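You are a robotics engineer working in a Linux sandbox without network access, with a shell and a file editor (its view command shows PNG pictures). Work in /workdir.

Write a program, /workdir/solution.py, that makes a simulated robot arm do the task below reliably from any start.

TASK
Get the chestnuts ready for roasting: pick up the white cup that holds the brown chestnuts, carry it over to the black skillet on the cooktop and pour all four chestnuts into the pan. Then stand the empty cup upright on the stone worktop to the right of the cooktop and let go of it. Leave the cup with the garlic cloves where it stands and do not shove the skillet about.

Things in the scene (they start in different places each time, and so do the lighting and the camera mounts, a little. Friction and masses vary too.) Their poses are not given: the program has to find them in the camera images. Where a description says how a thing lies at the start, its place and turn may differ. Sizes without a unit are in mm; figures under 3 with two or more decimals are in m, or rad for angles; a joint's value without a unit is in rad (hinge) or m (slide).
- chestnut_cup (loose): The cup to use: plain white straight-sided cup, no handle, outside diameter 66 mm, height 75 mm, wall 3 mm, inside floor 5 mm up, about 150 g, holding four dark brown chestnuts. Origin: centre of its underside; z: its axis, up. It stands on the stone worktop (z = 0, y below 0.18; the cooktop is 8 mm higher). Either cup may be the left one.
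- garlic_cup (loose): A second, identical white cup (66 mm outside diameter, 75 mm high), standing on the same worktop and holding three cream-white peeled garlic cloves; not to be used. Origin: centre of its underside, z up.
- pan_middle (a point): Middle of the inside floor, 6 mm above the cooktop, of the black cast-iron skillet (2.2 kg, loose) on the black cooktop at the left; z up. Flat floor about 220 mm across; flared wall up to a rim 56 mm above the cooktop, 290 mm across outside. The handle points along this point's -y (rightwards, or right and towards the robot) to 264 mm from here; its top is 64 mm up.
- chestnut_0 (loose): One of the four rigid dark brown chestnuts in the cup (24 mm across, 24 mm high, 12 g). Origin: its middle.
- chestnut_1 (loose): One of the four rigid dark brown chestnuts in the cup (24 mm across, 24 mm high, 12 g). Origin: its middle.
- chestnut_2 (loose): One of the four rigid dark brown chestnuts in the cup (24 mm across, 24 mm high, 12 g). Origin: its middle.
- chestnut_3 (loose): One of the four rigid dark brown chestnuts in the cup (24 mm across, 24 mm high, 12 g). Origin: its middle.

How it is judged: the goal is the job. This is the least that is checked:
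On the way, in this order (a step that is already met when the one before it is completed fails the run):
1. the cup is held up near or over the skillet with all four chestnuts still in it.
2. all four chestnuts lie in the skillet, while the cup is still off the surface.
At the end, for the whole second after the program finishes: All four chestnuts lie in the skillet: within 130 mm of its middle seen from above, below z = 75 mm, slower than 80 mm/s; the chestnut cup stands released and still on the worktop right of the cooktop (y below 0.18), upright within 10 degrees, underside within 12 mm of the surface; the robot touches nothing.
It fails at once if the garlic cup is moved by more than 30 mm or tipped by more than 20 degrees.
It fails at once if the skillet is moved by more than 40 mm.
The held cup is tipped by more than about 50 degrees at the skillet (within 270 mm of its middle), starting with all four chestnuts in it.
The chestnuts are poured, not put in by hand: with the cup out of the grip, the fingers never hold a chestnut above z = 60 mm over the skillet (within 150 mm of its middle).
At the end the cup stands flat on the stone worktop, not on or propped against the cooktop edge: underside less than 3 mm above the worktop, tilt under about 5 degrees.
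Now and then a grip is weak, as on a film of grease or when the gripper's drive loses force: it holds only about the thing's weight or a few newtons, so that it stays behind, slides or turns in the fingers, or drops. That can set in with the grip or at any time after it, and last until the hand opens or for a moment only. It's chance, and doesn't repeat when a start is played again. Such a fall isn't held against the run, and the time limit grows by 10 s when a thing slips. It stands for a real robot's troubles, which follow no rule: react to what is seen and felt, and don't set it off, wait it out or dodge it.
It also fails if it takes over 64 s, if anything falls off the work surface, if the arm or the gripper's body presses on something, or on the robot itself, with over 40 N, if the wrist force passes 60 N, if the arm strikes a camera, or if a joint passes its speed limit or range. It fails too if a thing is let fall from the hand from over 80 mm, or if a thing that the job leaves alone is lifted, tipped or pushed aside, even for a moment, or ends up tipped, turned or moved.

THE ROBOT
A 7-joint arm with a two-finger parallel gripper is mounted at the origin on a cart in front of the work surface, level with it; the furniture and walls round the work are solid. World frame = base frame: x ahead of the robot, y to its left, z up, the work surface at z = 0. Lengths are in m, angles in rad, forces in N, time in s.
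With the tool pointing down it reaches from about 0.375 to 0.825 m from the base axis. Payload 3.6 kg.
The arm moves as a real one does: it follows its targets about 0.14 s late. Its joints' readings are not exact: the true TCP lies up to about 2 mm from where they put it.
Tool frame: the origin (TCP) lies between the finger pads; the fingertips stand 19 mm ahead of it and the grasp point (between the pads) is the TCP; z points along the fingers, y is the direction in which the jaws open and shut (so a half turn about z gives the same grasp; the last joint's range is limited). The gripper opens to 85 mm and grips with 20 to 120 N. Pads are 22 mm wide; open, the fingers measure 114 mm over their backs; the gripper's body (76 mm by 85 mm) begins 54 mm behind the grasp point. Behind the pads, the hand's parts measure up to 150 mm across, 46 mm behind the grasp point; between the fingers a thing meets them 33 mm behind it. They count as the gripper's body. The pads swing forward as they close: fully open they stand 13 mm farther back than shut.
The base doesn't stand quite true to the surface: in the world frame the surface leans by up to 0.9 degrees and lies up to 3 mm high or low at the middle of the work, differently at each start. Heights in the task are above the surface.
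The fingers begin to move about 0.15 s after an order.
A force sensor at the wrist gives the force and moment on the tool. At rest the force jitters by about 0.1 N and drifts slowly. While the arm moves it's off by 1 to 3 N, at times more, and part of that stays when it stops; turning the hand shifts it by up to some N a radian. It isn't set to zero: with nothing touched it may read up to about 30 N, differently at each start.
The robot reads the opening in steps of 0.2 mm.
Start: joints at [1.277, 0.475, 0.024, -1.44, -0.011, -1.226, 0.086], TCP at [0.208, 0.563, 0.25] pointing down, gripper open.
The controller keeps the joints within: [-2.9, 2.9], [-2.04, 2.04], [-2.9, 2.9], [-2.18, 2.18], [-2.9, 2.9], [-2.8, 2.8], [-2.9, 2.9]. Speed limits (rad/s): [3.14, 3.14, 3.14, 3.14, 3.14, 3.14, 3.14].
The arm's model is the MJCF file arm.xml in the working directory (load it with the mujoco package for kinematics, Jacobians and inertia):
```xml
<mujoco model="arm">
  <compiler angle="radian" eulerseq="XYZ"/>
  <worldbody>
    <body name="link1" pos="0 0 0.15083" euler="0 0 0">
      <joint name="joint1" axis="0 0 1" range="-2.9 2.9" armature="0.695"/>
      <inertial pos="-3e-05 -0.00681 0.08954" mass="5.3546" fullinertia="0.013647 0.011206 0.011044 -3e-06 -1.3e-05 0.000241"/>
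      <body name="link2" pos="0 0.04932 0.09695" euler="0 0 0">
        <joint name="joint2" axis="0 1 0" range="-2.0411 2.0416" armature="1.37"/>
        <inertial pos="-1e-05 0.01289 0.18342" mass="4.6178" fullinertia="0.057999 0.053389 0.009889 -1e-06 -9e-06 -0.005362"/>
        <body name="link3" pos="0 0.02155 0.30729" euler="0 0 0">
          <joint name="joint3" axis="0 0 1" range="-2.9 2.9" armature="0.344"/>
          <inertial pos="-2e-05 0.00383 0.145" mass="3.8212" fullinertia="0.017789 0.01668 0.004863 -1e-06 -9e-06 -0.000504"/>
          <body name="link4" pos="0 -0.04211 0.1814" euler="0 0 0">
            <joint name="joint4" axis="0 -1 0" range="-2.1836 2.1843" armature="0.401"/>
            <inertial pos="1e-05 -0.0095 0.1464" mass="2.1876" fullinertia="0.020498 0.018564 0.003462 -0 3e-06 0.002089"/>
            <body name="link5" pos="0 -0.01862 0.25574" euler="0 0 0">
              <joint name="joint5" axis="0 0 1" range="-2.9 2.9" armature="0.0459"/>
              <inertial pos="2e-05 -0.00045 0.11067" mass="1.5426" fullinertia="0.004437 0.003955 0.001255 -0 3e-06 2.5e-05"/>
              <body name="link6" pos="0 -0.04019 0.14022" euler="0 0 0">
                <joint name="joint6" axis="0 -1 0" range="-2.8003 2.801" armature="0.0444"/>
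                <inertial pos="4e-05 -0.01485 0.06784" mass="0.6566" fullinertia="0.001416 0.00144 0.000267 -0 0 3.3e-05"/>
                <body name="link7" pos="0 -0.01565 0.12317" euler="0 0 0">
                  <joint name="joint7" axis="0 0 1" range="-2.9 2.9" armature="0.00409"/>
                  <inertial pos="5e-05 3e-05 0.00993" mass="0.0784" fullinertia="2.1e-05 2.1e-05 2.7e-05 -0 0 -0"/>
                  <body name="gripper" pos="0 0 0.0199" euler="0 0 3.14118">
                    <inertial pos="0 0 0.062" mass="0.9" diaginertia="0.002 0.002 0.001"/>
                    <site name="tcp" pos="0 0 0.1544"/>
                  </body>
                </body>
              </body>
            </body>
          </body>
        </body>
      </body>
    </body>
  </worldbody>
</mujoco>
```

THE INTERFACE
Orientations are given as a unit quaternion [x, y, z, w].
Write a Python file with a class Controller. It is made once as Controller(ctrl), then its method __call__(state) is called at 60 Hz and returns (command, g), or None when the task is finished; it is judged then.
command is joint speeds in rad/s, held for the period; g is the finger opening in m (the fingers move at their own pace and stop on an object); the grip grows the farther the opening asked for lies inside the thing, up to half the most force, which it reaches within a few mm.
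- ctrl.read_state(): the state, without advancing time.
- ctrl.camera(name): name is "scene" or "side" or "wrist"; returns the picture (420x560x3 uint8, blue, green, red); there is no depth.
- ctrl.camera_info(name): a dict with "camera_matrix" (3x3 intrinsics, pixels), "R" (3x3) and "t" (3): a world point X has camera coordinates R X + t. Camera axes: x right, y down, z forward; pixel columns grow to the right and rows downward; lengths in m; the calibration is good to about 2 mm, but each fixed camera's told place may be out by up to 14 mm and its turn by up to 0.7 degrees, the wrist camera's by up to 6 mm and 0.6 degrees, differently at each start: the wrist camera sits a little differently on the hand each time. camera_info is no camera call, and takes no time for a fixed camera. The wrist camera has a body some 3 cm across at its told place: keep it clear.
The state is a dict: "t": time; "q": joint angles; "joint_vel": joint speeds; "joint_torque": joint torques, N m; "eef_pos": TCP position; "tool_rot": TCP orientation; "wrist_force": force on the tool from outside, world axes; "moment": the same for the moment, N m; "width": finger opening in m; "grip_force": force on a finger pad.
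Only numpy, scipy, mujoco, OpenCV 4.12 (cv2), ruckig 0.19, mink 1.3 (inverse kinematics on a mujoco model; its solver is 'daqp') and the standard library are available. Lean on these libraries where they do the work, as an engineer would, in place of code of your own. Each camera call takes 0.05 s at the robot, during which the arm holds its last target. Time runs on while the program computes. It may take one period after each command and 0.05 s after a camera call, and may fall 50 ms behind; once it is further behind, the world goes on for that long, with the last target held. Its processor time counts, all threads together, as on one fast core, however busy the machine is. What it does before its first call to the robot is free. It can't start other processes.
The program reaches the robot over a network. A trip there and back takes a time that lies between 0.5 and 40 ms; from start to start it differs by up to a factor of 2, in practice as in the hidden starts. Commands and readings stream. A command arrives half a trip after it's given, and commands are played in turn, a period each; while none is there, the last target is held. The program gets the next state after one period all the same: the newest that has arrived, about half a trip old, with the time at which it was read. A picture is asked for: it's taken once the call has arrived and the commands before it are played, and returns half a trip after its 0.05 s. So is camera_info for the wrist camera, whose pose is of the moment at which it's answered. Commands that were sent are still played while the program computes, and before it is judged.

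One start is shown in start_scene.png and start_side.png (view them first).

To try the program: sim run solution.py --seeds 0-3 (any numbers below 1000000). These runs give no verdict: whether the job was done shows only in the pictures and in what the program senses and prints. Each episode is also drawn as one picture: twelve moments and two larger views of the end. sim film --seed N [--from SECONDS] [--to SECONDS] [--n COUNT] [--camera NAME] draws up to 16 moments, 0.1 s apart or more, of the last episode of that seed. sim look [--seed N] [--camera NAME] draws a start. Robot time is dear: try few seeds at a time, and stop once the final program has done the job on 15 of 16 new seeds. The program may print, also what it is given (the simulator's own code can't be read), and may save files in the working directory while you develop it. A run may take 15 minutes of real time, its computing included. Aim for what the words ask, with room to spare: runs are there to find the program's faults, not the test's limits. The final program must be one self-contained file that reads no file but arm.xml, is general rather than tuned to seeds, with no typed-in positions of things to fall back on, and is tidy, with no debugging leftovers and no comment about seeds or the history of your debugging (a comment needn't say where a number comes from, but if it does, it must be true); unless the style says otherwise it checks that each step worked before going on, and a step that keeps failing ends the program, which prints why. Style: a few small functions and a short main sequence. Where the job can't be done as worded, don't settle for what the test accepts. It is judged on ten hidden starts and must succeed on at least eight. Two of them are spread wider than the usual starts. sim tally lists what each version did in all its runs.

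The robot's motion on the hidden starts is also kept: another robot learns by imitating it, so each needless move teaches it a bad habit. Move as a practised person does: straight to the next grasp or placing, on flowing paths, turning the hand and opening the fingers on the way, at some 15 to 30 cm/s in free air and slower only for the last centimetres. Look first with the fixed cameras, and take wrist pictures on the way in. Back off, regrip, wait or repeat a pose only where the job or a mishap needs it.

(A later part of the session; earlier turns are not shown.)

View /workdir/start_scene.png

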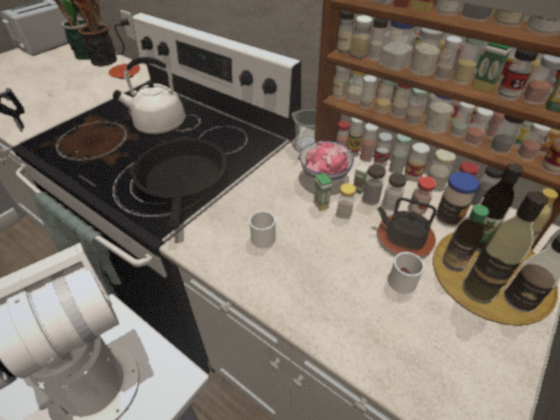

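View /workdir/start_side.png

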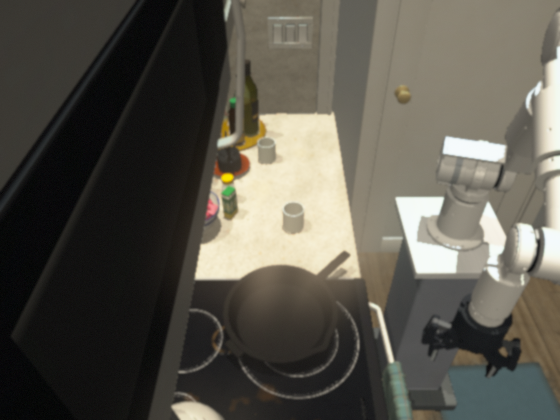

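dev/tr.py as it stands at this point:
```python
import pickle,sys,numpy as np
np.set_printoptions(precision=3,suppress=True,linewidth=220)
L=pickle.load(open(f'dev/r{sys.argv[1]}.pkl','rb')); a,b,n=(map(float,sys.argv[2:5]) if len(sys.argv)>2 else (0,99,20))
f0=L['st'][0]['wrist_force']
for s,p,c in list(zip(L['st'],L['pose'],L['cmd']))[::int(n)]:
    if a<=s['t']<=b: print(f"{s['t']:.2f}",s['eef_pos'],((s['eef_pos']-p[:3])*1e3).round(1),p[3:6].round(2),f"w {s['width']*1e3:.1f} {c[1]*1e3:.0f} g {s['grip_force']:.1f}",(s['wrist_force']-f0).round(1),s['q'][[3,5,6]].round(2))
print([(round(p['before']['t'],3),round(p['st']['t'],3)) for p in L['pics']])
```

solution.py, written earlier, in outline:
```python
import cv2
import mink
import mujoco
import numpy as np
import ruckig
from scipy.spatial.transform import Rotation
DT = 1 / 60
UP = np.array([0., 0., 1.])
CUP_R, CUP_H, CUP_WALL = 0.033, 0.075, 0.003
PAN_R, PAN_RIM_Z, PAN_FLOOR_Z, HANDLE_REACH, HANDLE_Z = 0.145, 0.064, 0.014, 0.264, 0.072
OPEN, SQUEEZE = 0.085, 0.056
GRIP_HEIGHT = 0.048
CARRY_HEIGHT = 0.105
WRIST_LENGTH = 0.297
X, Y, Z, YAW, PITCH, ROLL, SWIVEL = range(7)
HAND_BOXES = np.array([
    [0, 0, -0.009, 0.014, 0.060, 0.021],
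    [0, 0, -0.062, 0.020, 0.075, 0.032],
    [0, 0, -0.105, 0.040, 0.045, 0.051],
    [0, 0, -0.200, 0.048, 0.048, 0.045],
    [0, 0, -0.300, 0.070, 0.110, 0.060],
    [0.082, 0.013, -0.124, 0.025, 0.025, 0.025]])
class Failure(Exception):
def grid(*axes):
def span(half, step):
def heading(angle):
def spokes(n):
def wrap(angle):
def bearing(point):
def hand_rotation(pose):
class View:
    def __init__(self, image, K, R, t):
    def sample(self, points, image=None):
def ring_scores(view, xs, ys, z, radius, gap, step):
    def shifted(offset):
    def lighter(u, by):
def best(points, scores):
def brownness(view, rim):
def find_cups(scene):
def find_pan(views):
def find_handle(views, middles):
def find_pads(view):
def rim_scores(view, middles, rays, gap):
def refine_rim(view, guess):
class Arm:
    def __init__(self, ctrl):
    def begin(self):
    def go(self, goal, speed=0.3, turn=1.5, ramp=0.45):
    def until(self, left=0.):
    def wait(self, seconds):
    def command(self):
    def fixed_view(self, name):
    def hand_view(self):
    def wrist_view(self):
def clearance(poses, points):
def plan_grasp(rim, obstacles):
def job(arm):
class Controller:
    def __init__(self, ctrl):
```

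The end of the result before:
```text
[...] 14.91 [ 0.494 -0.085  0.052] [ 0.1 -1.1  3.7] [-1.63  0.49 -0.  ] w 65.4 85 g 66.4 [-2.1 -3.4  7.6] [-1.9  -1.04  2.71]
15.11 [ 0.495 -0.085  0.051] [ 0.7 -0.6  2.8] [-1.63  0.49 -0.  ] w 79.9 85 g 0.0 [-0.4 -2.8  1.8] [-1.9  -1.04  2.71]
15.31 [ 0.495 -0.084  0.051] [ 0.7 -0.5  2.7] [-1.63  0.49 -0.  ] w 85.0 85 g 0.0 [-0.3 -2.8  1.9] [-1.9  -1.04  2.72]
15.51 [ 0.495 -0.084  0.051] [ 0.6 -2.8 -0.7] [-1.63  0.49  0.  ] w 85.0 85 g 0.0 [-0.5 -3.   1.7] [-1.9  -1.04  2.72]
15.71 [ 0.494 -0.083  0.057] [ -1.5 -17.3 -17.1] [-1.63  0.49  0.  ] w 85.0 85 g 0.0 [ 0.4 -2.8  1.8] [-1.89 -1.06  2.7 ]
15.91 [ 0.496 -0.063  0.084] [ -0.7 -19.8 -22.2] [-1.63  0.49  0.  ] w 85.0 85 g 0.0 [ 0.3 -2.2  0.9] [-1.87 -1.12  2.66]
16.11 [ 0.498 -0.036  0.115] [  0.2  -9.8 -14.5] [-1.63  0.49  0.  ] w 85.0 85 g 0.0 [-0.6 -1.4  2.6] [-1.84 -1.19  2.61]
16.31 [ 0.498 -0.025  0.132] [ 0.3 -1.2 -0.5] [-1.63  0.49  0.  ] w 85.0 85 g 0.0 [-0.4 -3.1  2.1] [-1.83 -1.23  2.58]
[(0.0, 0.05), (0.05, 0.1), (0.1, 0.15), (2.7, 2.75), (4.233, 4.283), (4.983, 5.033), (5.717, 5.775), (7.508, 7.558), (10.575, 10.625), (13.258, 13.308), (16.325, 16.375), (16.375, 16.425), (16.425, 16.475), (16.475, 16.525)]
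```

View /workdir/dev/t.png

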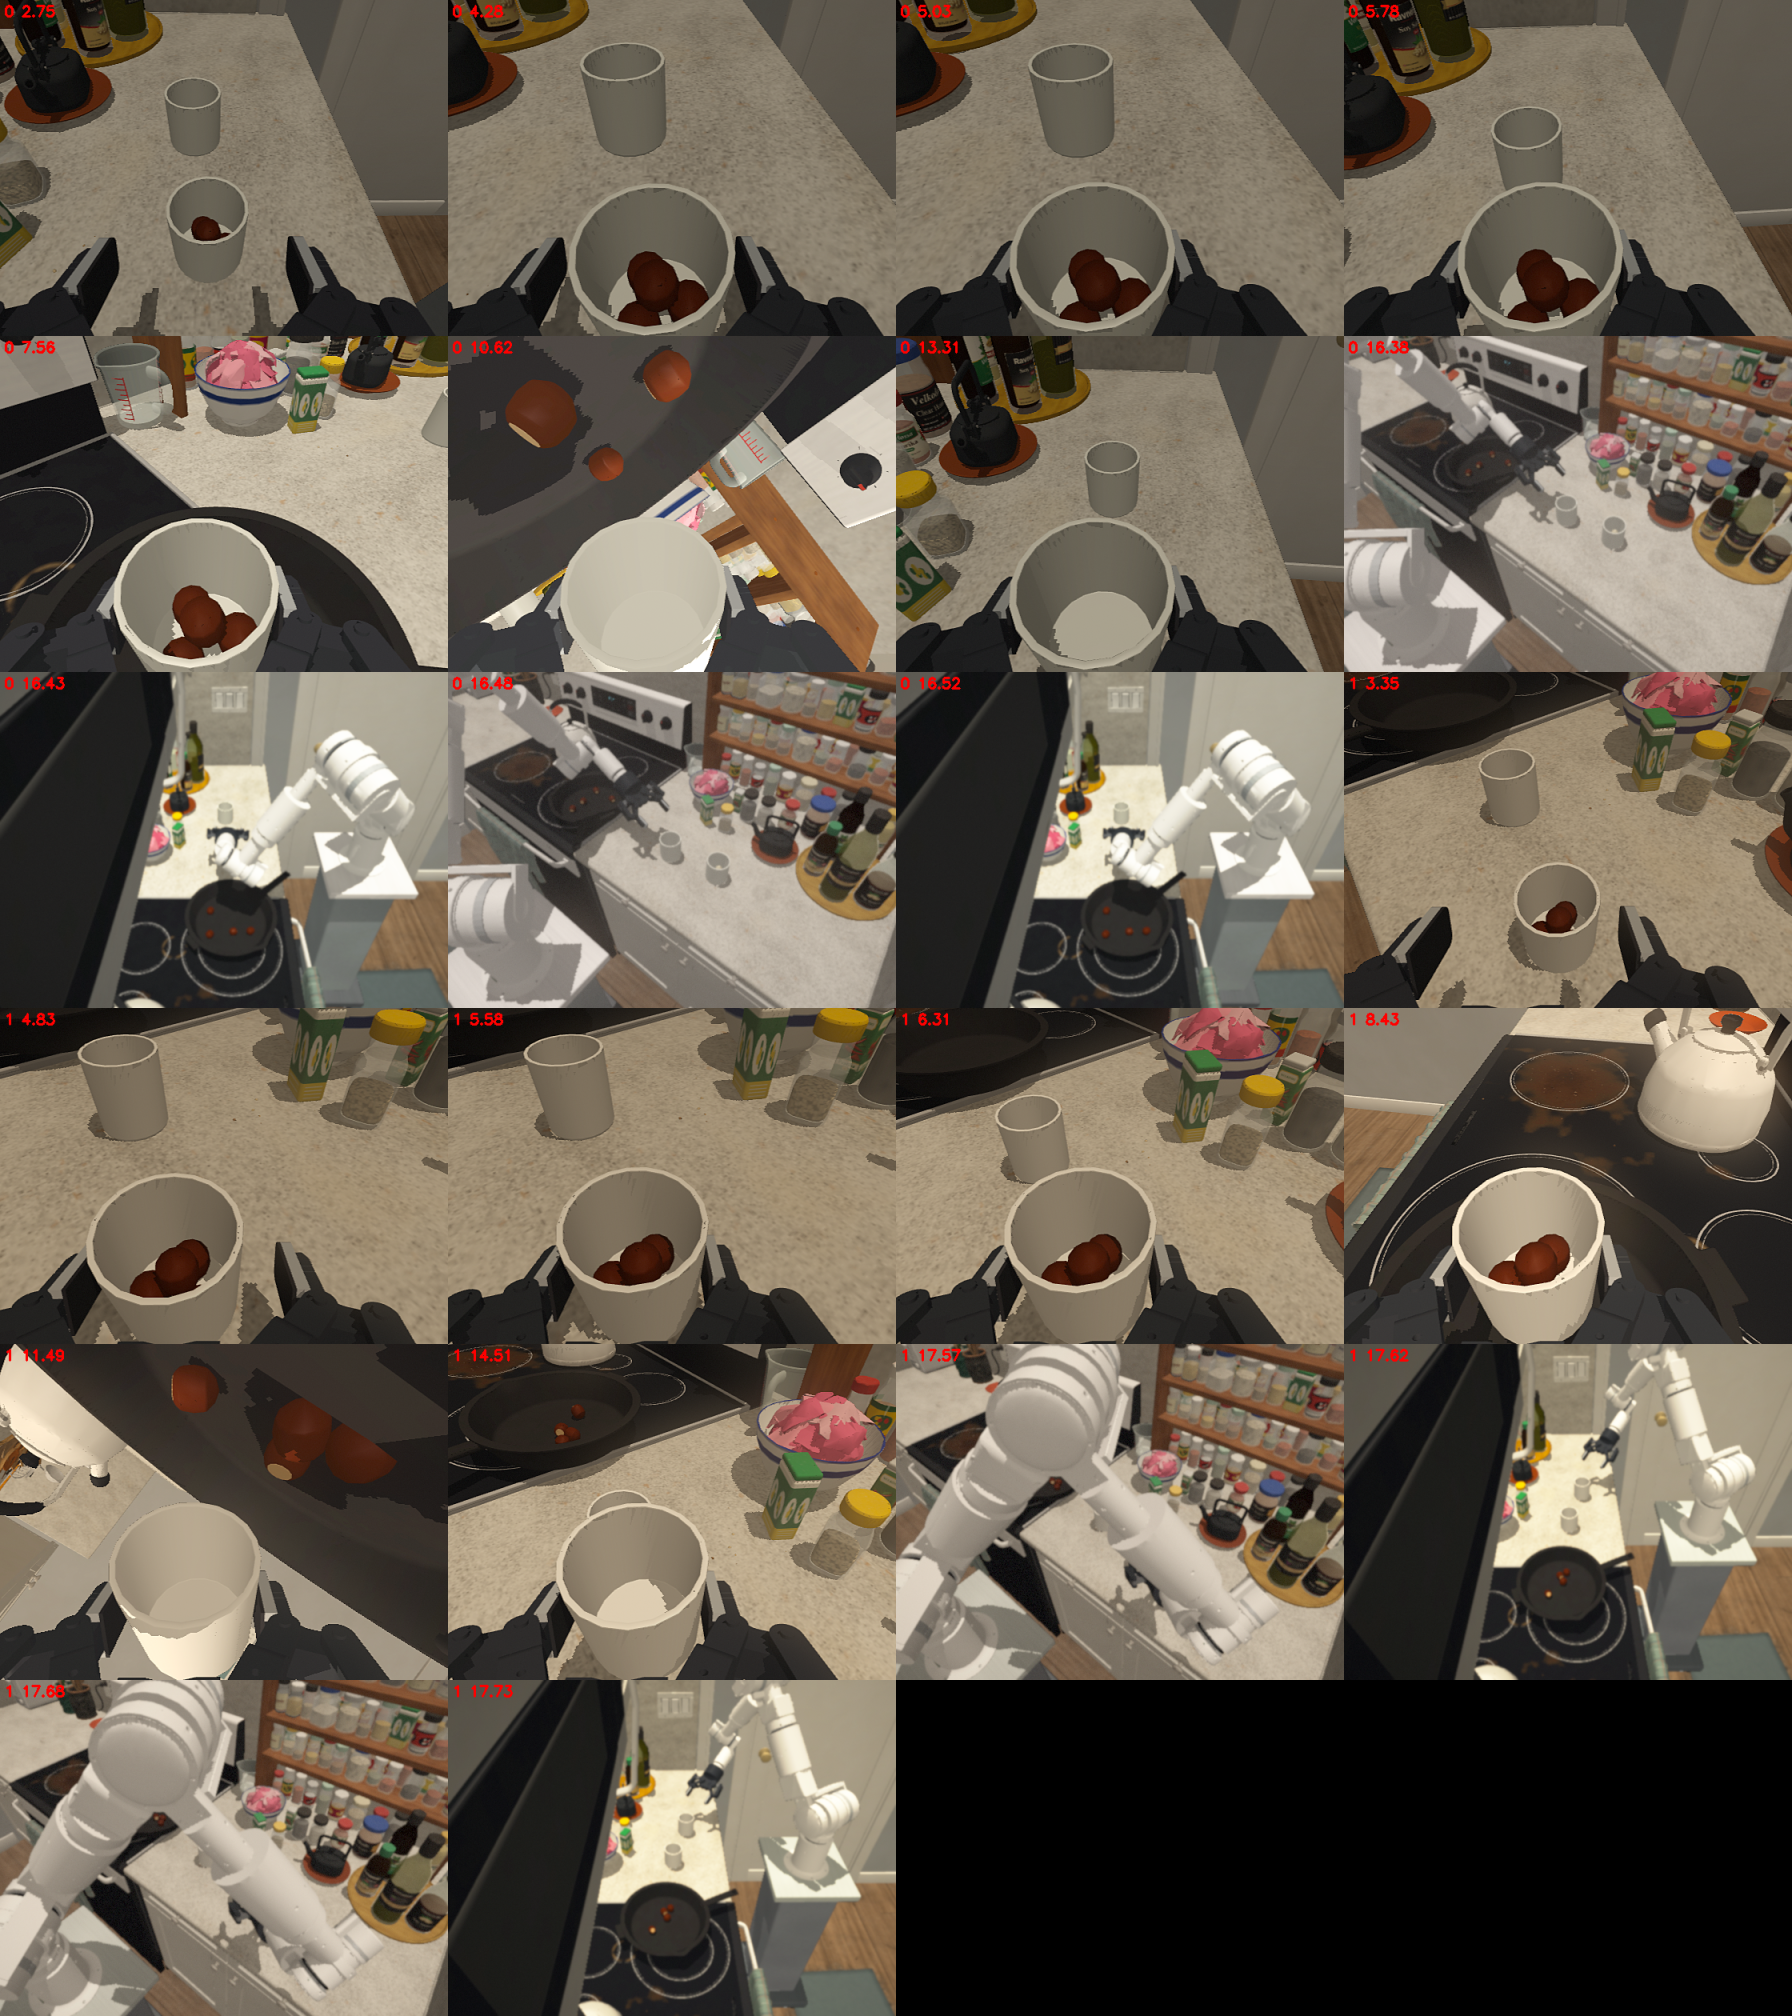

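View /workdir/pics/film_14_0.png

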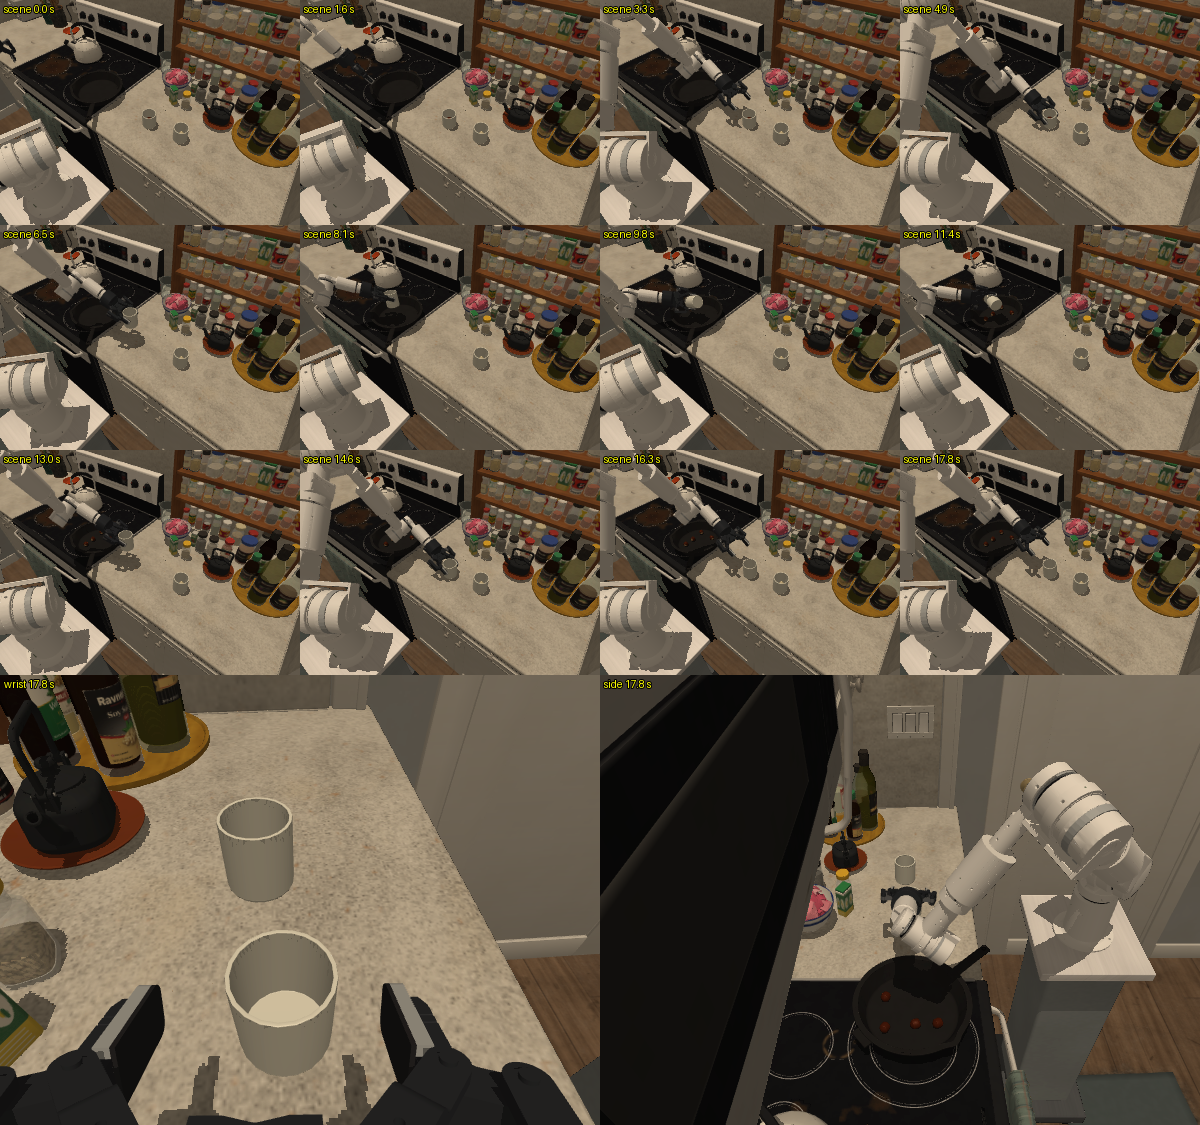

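```bash
cd /workdir; cat > dev/t5.py <<'E'
import sys,pickle; sys.path.insert(0,'.')
from solution import *
np.set_printoptions(precision=4,suppress=True,linewidth=200)
for i in sys.argv[1:]:
    L=pickle.load(open(f'dev/r{i}.pkl','rb'))
    g=L['pics'][4]['st']['eef_pos']
    for p in L['pics'][3:6]:
        for k in('before','st'):
            m=p['mount'];s=p[k];R=m['R']@Rotation.from_quat(s['tool_rot']).as_matrix().T
            print(k,s['t'],s['eef_pos'],end=' ');refine_rim(View(p['im'],m['camera_matrix'],R,m['t']-R@s['eef_pos']),g)
E
python dev/t5.py 0 1; python dev/tr.py 1 3 6 10; python dev/tr.py 1 10 11.6 3; sim film --seed 1 --from 9.9 --to 11.4 --n 16 --camera wrist
```

```text
before 2.7 [ 0.4932 -0.0035  0.1382] rim [ 0.4933 -0.0762  0.075 ] [ 0.4933 -0.0762  0.075 ] 0.94986653 0.9879894
st 2.75 [ 0.4958 -0.0092  0.1371] rim [ 0.4948 -0.0822  0.075 ] [ 0.4948 -0.0822  0.075 ] 0.95579195 0.98833615
before 4.2333 [ 0.4953 -0.0831  0.0511] rim [ 0.4918 -0.0762  0.075 ] [ 0.4923 -0.0755  0.077 ] 0.9541181 0.99611026
st 4.2833 [ 0.4953 -0.0832  0.0511] rim [ 0.4918 -0.0762  0.075 ] [ 0.4923 -0.0755  0.077 ] 0.9391916 0.99699783
before 4.9833 [ 0.4954 -0.0839  0.0514] rim [ 0.4948 -0.0792  0.075 ] [ 0.4953 -0.0792  0.075 ] 0.9375 1.0
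st 5.0333 [ 0.4954 -0.0839  0.0514] rim [ 0.4948 -0.0792  0.075 ] [ 0.4953 -0.0792  0.075 ] 0.9375 1.0
before 3.3 [ 0.4078 -0.2311  0.1357] rim [ 0.4473 -0.1912  0.075 ] [ 0.4472 -0.1922  0.077 ] 0.9991739 1.0
st 3.35 [ 0.4096 -0.237   0.1349] rim [ 0.4503 -0.1972  0.075 ] [ 0.4496 -0.1987  0.077 ] 1.0 1.0
before 4.7667 [ 0.4512 -0.2005  0.0501] rim [ 0.4473 -0.1912  0.075 ] [ 0.4478 -0.1917  0.075 ] 0.9682955 1.0
st 4.825 [ 0.4508 -0.2012  0.0501] rim [ 0.4473 -0.1927  0.075 ] [ 0.4473 -0.1922  0.075 ] 0.9792633 1.0
before 5.525 [ 0.4501 -0.2031  0.0502] rim [ 0.4563 -0.1957  0.075 ] [ 0.4558 -0.1957  0.075 ] 0.99574435 1.0
st 5.575 [ 0.4501 -0.2031  0.0502] rim [ 0.4563 -0.1957  0.075 ] [ 0.4558 -0.1957  0.075 ] 0.9955766 1.0
3.15 [ 0.4  -0.2   0.14] [-13.2  28.5   5.7] [0.93 0.5  0.02] w 85.0 85 g 0.0 [-0.6 -0.8 -0.6] [-1.88 -1.32 -2.47]
3.37 [ 0.41  -0.238  0.135] [-6.   0.9  1.6] [0.9  0.49 0.  ] w 85.0 85 g 0.0 [-1.2 -1.  -1.6] [-1.82 -1.36 -2.53]
3.53 [ 0.414 -0.243  0.134] [-3.7 -5.   3.8] [0.9  0.49 0.  ] w 85.0 85 g 0.0 [-0.9 -0.1 -1.4] [-1.8  -1.37 -2.54]
3.70 [ 0.417 -0.242  0.129] [ -6.5 -11.3  13.7] [0.9  0.49 0.  ] w 85.0 85 g 0.0 [-1.1 -0.6 -1.5] [-1.8  -1.36 -2.55]
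3.87 [ 0.425 -0.234  0.113] [ -7.8 -14.4  18.8] [0.9  0.49 0.  ] w 85.0 85 g 0.0 [-1.2 -0.3 -1.5] [-1.81 -1.33 -2.57]
4.03 [ 0.433 -0.223  0.093] [ -8.2 -13.9  19. ] [0.9  0.49 0.  ] w 85.0 85 g 0.0 [-0.8  0.6 -1.6] [-1.82 -1.3  -2.61]
4.20 [ 0.442 -0.213  0.072] [ -6.9 -12.   15.7] [0.9  0.49 0.  ] w 85.0 85 g 0.0 [-0.9 -0.8 -1.2] [-1.83 -1.27 -2.64]
4.37 [ 0.448 -0.204  0.056] [-2.9 -6.7  6. ] [0.9  0.49 0.  ] w 85.0 85 g 0.0 [-0.3 -0.4 -0.7] [-1.83 -1.25 -2.67]
4.53 [ 0.451 -0.2    0.051] [-0.  -2.8  0.8] [0.9  0.49 0.  ] w 85.0 85 g 0.0 [-0.5 -0.2 -1.4] [-1.83 -1.24 -2.68]
4.70 [ 0.451 -0.2    0.05 ] [ 0.4 -2.4  0.2] [0.9  0.49 0.  ] w 85.0 85 g 0.0 [-0.9 -0.4 -1.2] [-1.83 -1.24 -2.68]
4.92 [ 0.45  -0.203  0.05 ] [-1.1 -5.5  0. ] [0.9  0.49 0.  ] w 85.0 56 g 0.0 [-0.9 -0.6 -1.1] [-1.83 -1.24 -2.68]
5.09 [ 0.45  -0.203  0.05 ] [-1.3 -5.7 -0. ] [0.9  0.49 0.  ] w 70.5 56 g 0.2 [-1.4 -0.2 -0.9] [-1.83 -1.24 -2.68]
5.26 [ 0.45  -0.203  0.05 ] [-1.  -5.7  0.2] [0.9  0.49 0.  ] w 62.9 56 g 70.5 [-1.2  0.6  5.3] [-1.83 -1.24 -2.68]
5.42 [ 0.45  -0.203  0.05 ] [-0.9 -5.6  0.2] [0.9  0.49 0.  ] w 62.9 56 g 70.5 [-1.4  0.1  5.8] [-1.83 -1.24 -2.68]
5.64 [ 0.45  -0.203  0.05 ] [-0.9 -5.6 -0.2] [0.9  0.49 0.  ] w 62.9 56 g 70.5 [-1.5  0.1  5.7] [-1.83 -1.24 -2.68]
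5.81 [ 0.45  -0.203  0.05 ] [ -1.   -5.6 -10. ] [0.9  0.49 0.  ] w 62.9 56 g 70.4 [-0.6 -1.   3.6] [-1.83 -1.24 -2.68]
5.97 [ 0.449 -0.203  0.061] [ -1.7  -5.6 -27.1] [0.9  0.49 0.  ] w 62.9 56 g 70.0 [-1.9 -0.5 -4.3] [-1.84 -1.25 -2.65]
[(0.0, 0.05), (0.05, 0.1), (0.1, 0.15), (3.3, 3.35), (4.767, 4.825), (5.525, 5.575), (6.258, 6.308), (8.375, 8.425), (11.442, 11.492), (14.458, 14.508), (17.525, 17.575), (17.575, 17.625), (17.625, 17.675), (17.675, 17.725)]
10.01 [0.539 0.273 0.131] [ 1.9 -3.1  2.9] [1.73 0.37 1.65] w 62.9 56 g 70.0 [-0.9  0.  -3.4] [-1.6  -1.36 -0.96]
10.06 [0.539 0.273 0.13 ] [ 2.  -3.1  2.9] [1.73 0.37 1.71] w 62.9 56 g 70.0 [-0.6  0.3 -3.4] [-1.6  -1.37 -0.9 ]
10.11 [0.539 0.273 0.129] [ 2.  -3.1  2.9] [1.73 0.36 1.77] w 62.9 56 g 70.0 [-1.3 -0.1 -2.9] [-1.6  -1.37 -0.84]
10.16 [0.539 0.273 0.128] [ 2.  -3.1  2.9] [1.73 0.36 1.83] w 62.9 56 g 70.0 [-1.7 -0.5 -3. ] [-1.59 -1.37 -0.79]
10.21 [0.539 0.273 0.127] [ 1.9 -3.1  2.9] [1.73 0.36 1.89] w 62.9 56 g 70.0 [-1.4 -0.7 -3. ] [-1.59 -1.37 -0.73]
10.26 [0.539 0.273 0.126] [ 2.  -3.1  2.9] [1.73 0.35 1.95] w 62.9 56 g 70.0 [-0.9 -0.4 -2.5] [-1.59 -1.38 -0.68]
10.31 [0.539 0.273 0.125] [ 2.  -3.1  2.9] [1.73 0.35 2.01] w 62.9 56 g 70.0 [-0.7 -0.6 -3.2] [-1.59 -1.38 -0.62]
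10.36 [0.539 0.273 0.124] [ 1.9 -3.1  2.9] [1.73 0.34 2.07] w 62.9 56 g 70.0 [-1.  -0.1 -3.1] [-1.59 -1.38 -0.56]
10.41 [0.539 0.273 0.123] [ 2.  -3.1  2.9] [1.73 0.34 2.13] w 62.9 56 g 70.0 [-1.5 -0.3 -3.3] [-1.59 -1.39 -0.51]
10.46 [0.539 0.273 0.123] [ 1.9 -3.   2.9] [1.73 0.33 2.19] w 62.9 56 g 70.0 [-1.4 -0.  -2.9] [-1.59 -1.39 -0.45]
10.51 [0.539 0.273 0.122] [ 2.  -3.   2.9] [1.73 0.33 2.25] w 62.9 56 g 70.0 [-1.1 -0.6 -3.5] [-1.59 -1.39 -0.39]
10.56 [0.539 0.273 0.121] [ 2.  -3.   2.8] [1.73 0.33 2.31] w 62.9 56 g 70.0 [-1.7 -1.  -4.5] [-1.59 -1.39 -0.34]
10.61 [0.539 0.273 0.12 ] [ 1.9 -3.   2.7] [1.73 0.32 2.36] w 62.9 56 g 70.0 [-1.  -0.3 -3.4] [-1.59 -1.4  -0.28]
10.66 [0.539 0.273 0.119] [ 1.9 -3.   2.5] [1.73 0.32 2.41] w 62.9 56 g 70.0 [-2.1 -0.3 -2.7] [-1.59 -1.4  -0.23]
10.71 [0.539 0.273 0.118] [ 1.9 -3.   2.1] [1.73 0.32 2.44] w 62.9 56 g 70.6 [-1.8 -0.4 -2.1] [-1.59 -1.4  -0.18]
10.76 [0.539 0.273 0.117] [ 2.  -3.   1.7] [1.73 0.32 2.46] w 62.9 56 g 70.4 [-2.3  0.4 -3.3] [-1.59 -1.4  -0.13]
10.81 [0.539 0.273 0.116] [ 1.9 -3.1  1.1] [1.73 0.31 2.47] w 62.9 56 g 71.4 [-2.3  0.5 -3. ] [-1.59 -1.41 -0.09]
10.86 [0.539 0.273 0.116] [ 1.9 -3.1  0.7] [1.73 0.31 2.48] w 62.9 56 g 71.6 [-2.   0.8 -2.5] [-1.59 -1.41 -0.06]
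10.91 [0.539 0.273 0.115] [ 1.9 -3.1  0.3] [1.73 0.31 2.48] w 62.9 56 g 71.8 [-1.9  0.3 -2.4] [-1.59 -1.41 -0.04]
10.96 [0.539 0.273 0.115] [ 2.  -3.   0.1] [1.73 0.31 2.48] w 62.9 56 g 71.9 [-2.   0.3 -2. ] [-1.59 -1.41 -0.03]
11.01 [0.54  0.273 0.115] [ 2.1 -3.   0.2] [1.73 0.31 2.48] w 62.9 56 g 71.9 [-1.9  0.1 -2.4] [-1.59 -1.41 -0.02]
11.06 [0.54  0.273 0.115] [ 2.3 -3.   0.2] [1.73 0.31 2.48] w 62.9 56 g 71.8 [-2.   0.4 -2.4] [-1.59 -1.41 -0.01]
11.11 [0.54  0.273 0.115] [ 2.4 -3.1  0.2] [1.73 0.31 2.48] w 62.9 56 g 72.1 [-1.8  0.2 -2.3] [-1.59 -1.41 -0.01]
11.16 [0.54  0.273 0.115] [ 2.5 -3.2  0.2] [1.73 0.31 2.48] w 62.9 56 g 71.8 [-1.8  0.2 -2.7] [-1.59 -1.41 -0.01]
11.21 [0.54  0.273 0.115] [ 2.6 -3.2  0.2] [1.73 0.31 2.48] w 62.9 56 g 71.8 [-2.   0.1 -2.2] [-1.59 -1.41 -0.01]
11.26 [0.54  0.273 0.115] [ 2.7 -3.3  0.2] [1.73 0.31 2.48] w 62.9 56 g 71.8 [-1.8  0.  -2.3] [-1.59 -1.41 -0.01]
11.31 [0.54  0.273 0.115] [ 2.7 -3.3  0.2] [1.73 0.31 2.48] w 62.9 56 g 71.8 [-1.9 -0.  -2.5] [-1.59 -1.41 -0.01]
11.36 [0.54  0.273 0.115] [ 2.8 -3.3  0.2] [1.73 0.31 2.48] w 62.9 56 g 71.8 [-1.8 -0.  -2.3] [-1.59 -1.41 -0.01]
11.41 [0.54  0.273 0.115] [ 2.8 -3.3  0.2] [1.73 0.31 2.48] w 62.9 56 g 71.8 [-1.6 -0.1 -2.8] [-1.59 -1.41 -0.01]
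11.51 [0.54  0.273 0.115] [ 2.8 -3.3  0.2] [1.73 0.31 2.48] w 62.9 56 g 71.8 [-1.7 -0.2 -2.5] [-1.59 -1.41 -0.01]
11.56 [0.54  0.273 0.115] [ 2.8 -3.3  0.2] [1.73 0.31 2.47] w 62.9 56 g 71.8 [-1.7 -0.1 -2.4] [-1.59 -1.41 -0.01]
[(0.0, 0.05), (0.05, 0.1), (0.1, 0.15), (3.3, 3.35), (4.767, 4.825), (5.525, 5.575), (6.258, 6.308), (8.375, 8.425), (11.442, 11.492), (14.458, 14.508), (17.525, 17.575), (17.575, 17.625), (17.625, 17.675), (17.675, 17.725)]
picture: /workdir/pics/part_0_1.png
```

View /workdir/pics/part_0_1.png

```bash
cd /workdir; cat > dev/t6.py <<'E'
import pickle,sys,numpy as np,cv2
np.set_printoptions(precision=1,suppress=True,linewidth=220)
from scipy.ndimage import shift
for i in sys.argv[1:]:
    L=pickle.load(open(f'dev/r{i}.pkl','rb'))
    t=np.array([s['t'] for s in L['st']]); q=np.array([s['q'] for s in L['st']]); qc=np.array(L['qc'])
    for k in range(0,len(t),30):
        qd=np.array([np.interp(t[k]-.155,t,qc[:,j]) for j in range(7)])
        print(round(t[k],2),(q[k]-qd)*1e3)
E
python dev/t6.py 1
```

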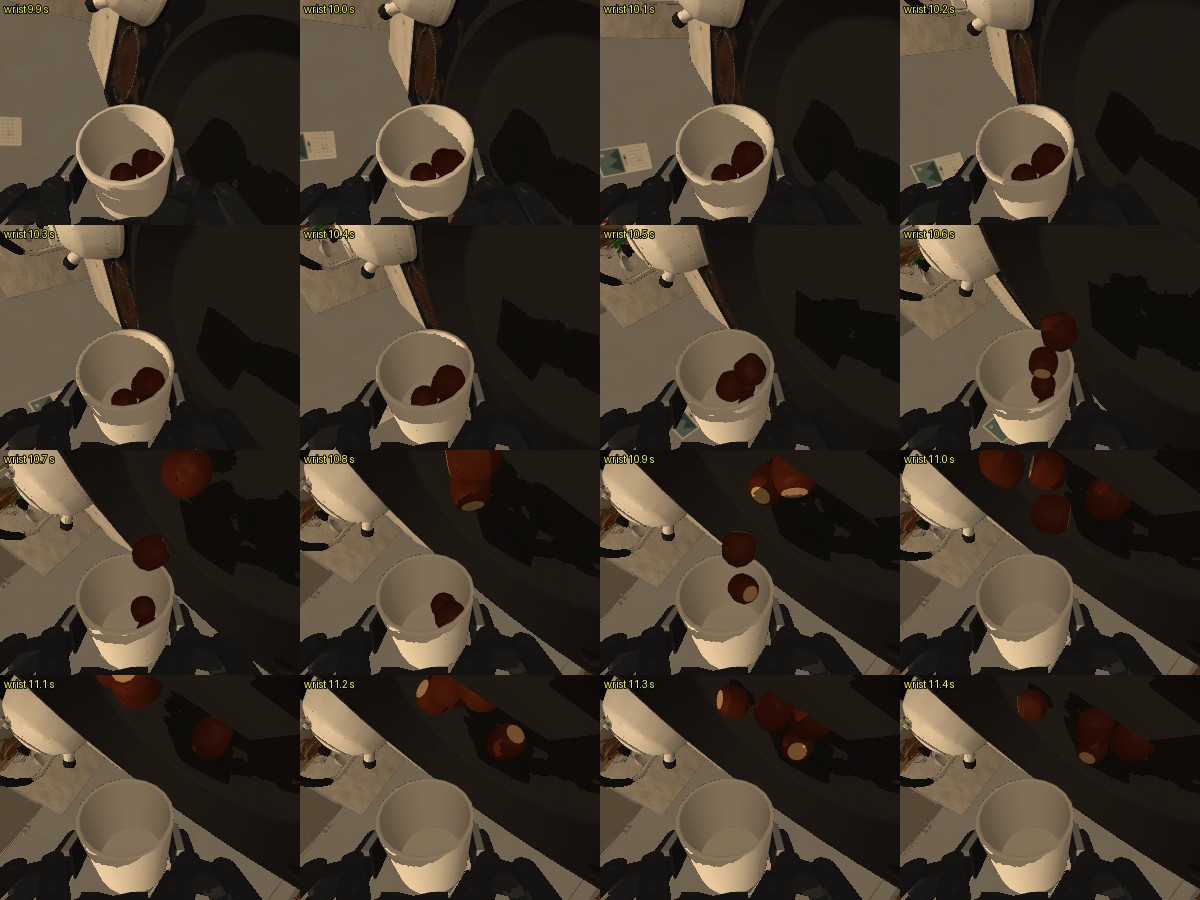

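```text
0.0 [-0.6  2.   0.   3.3  1.4 -4.6 -1.1]
0.65 [-7.1 -4.2 -1.4 -3.5  2.8  4.9 -9.5]
1.15 [-6.8 -1.2 -2.2  3.9 -0.1 -5.5 -7.8]
1.65 [-7.4  0.  -2.2  5.2 -7.2  0.3 -5.9]
2.15 [-14.6  -7.2   9.2   3.7 -10.5   4.5   1. ]
2.65 [-1.6 -5.9 -4.9  0.9 -6.4  2.6 -0.6]
3.15 [-8.7 -7.5 -4.  -1.2 -7.   4.3  0.2]
3.7 [-4.4  0.8 -2.4  3.4  0.8  0.9 -3.3]
4.2 [-3.2  0.9 -2.7  4.3  0.3 -0.6 -0.7]
4.7 [ 0.  -0.5 -2.7  3.6 -0.2 -0.5 -0.2]
5.26 [-6.9 -0.3 -3.3  3.4  1.1 -0.8  3.6]
5.81 [-7.   0.9 -3.3  3.6  1.4 -0.4  3.4]
6.36 [-7.1  5.7 -3.4  3.1  2.4  2.8 -3.3]
6.86 [ 0.1  0.7 -7.1  4.1 -2.2 -2.2  1.4]
7.36 [-1.4 -0.6 -2.4  1.6 -3.1 -3.2  1.7]
7.86 [-2.2 -5.  -2.4  1.7 -3.8 -2.7  1.9]
8.36 [-0.3 -7.1 -0.7 -5.4  0.8  0.6 -3.5]
8.91 [-2.9  0.1 -2.4  3.  -2.4 -0.9  9.7]
9.41 [-2.9 -0.3 -2.4  3.  -3.  -0.4 -0.6]
9.91 [-2.9 -0.3 -2.4  3.2 -3.1 -0.3 -0.7]
10.41 [-2.9 -0.2 -2.4  3.3 -3.1 -0.2 -0.7]
10.91 [ -2.7  -1.1  -2.4   3.1  -3.6   0.5 -16.2]
11.41 [-3.7 -0.2 -2.8  3.5 -0.5 -0.2 -0.7]
11.96 [ -6.9   5.6  -2.8   6.    1.8  -2.  -22.7]
12.46 [-11.8   6.6  -2.8   8.5   2.6  -3.2  -3.8]
12.96 [-9.   5.5 -2.7  4.7  3.7 -2.6  3. ]
13.46 [-5.6  6.9 -2.8  9.6  1.7 -4.1  1.7]
13.96 [-10.8   6.8  -2.8  10.2   2.6  -0.9   1.2]
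14.46 [-11.3   0.4  -3.1   5.2   3.4  -0.4   0.3]
15.01 [-3.6  2.3 -1.   4.3 -0.5 -0.6 -2.7]
15.51 [-4.9  1.1 -1.6  2.7  0.1 -0.3 -0.9]
16.01 [-3.9 -0.9 -2.7  3.2  0.  -1.   3.2]
16.51 [-3.9 -0.1 -2.8  3.7  0.2 -0.5 -0.1]
17.01 [ 1.3  0.4 -2.5  4.3 -2.2 -2.7  3.1]
17.51 [-4.8  1.7 -3.   2.5  2.2  2.4 -3. ]
```

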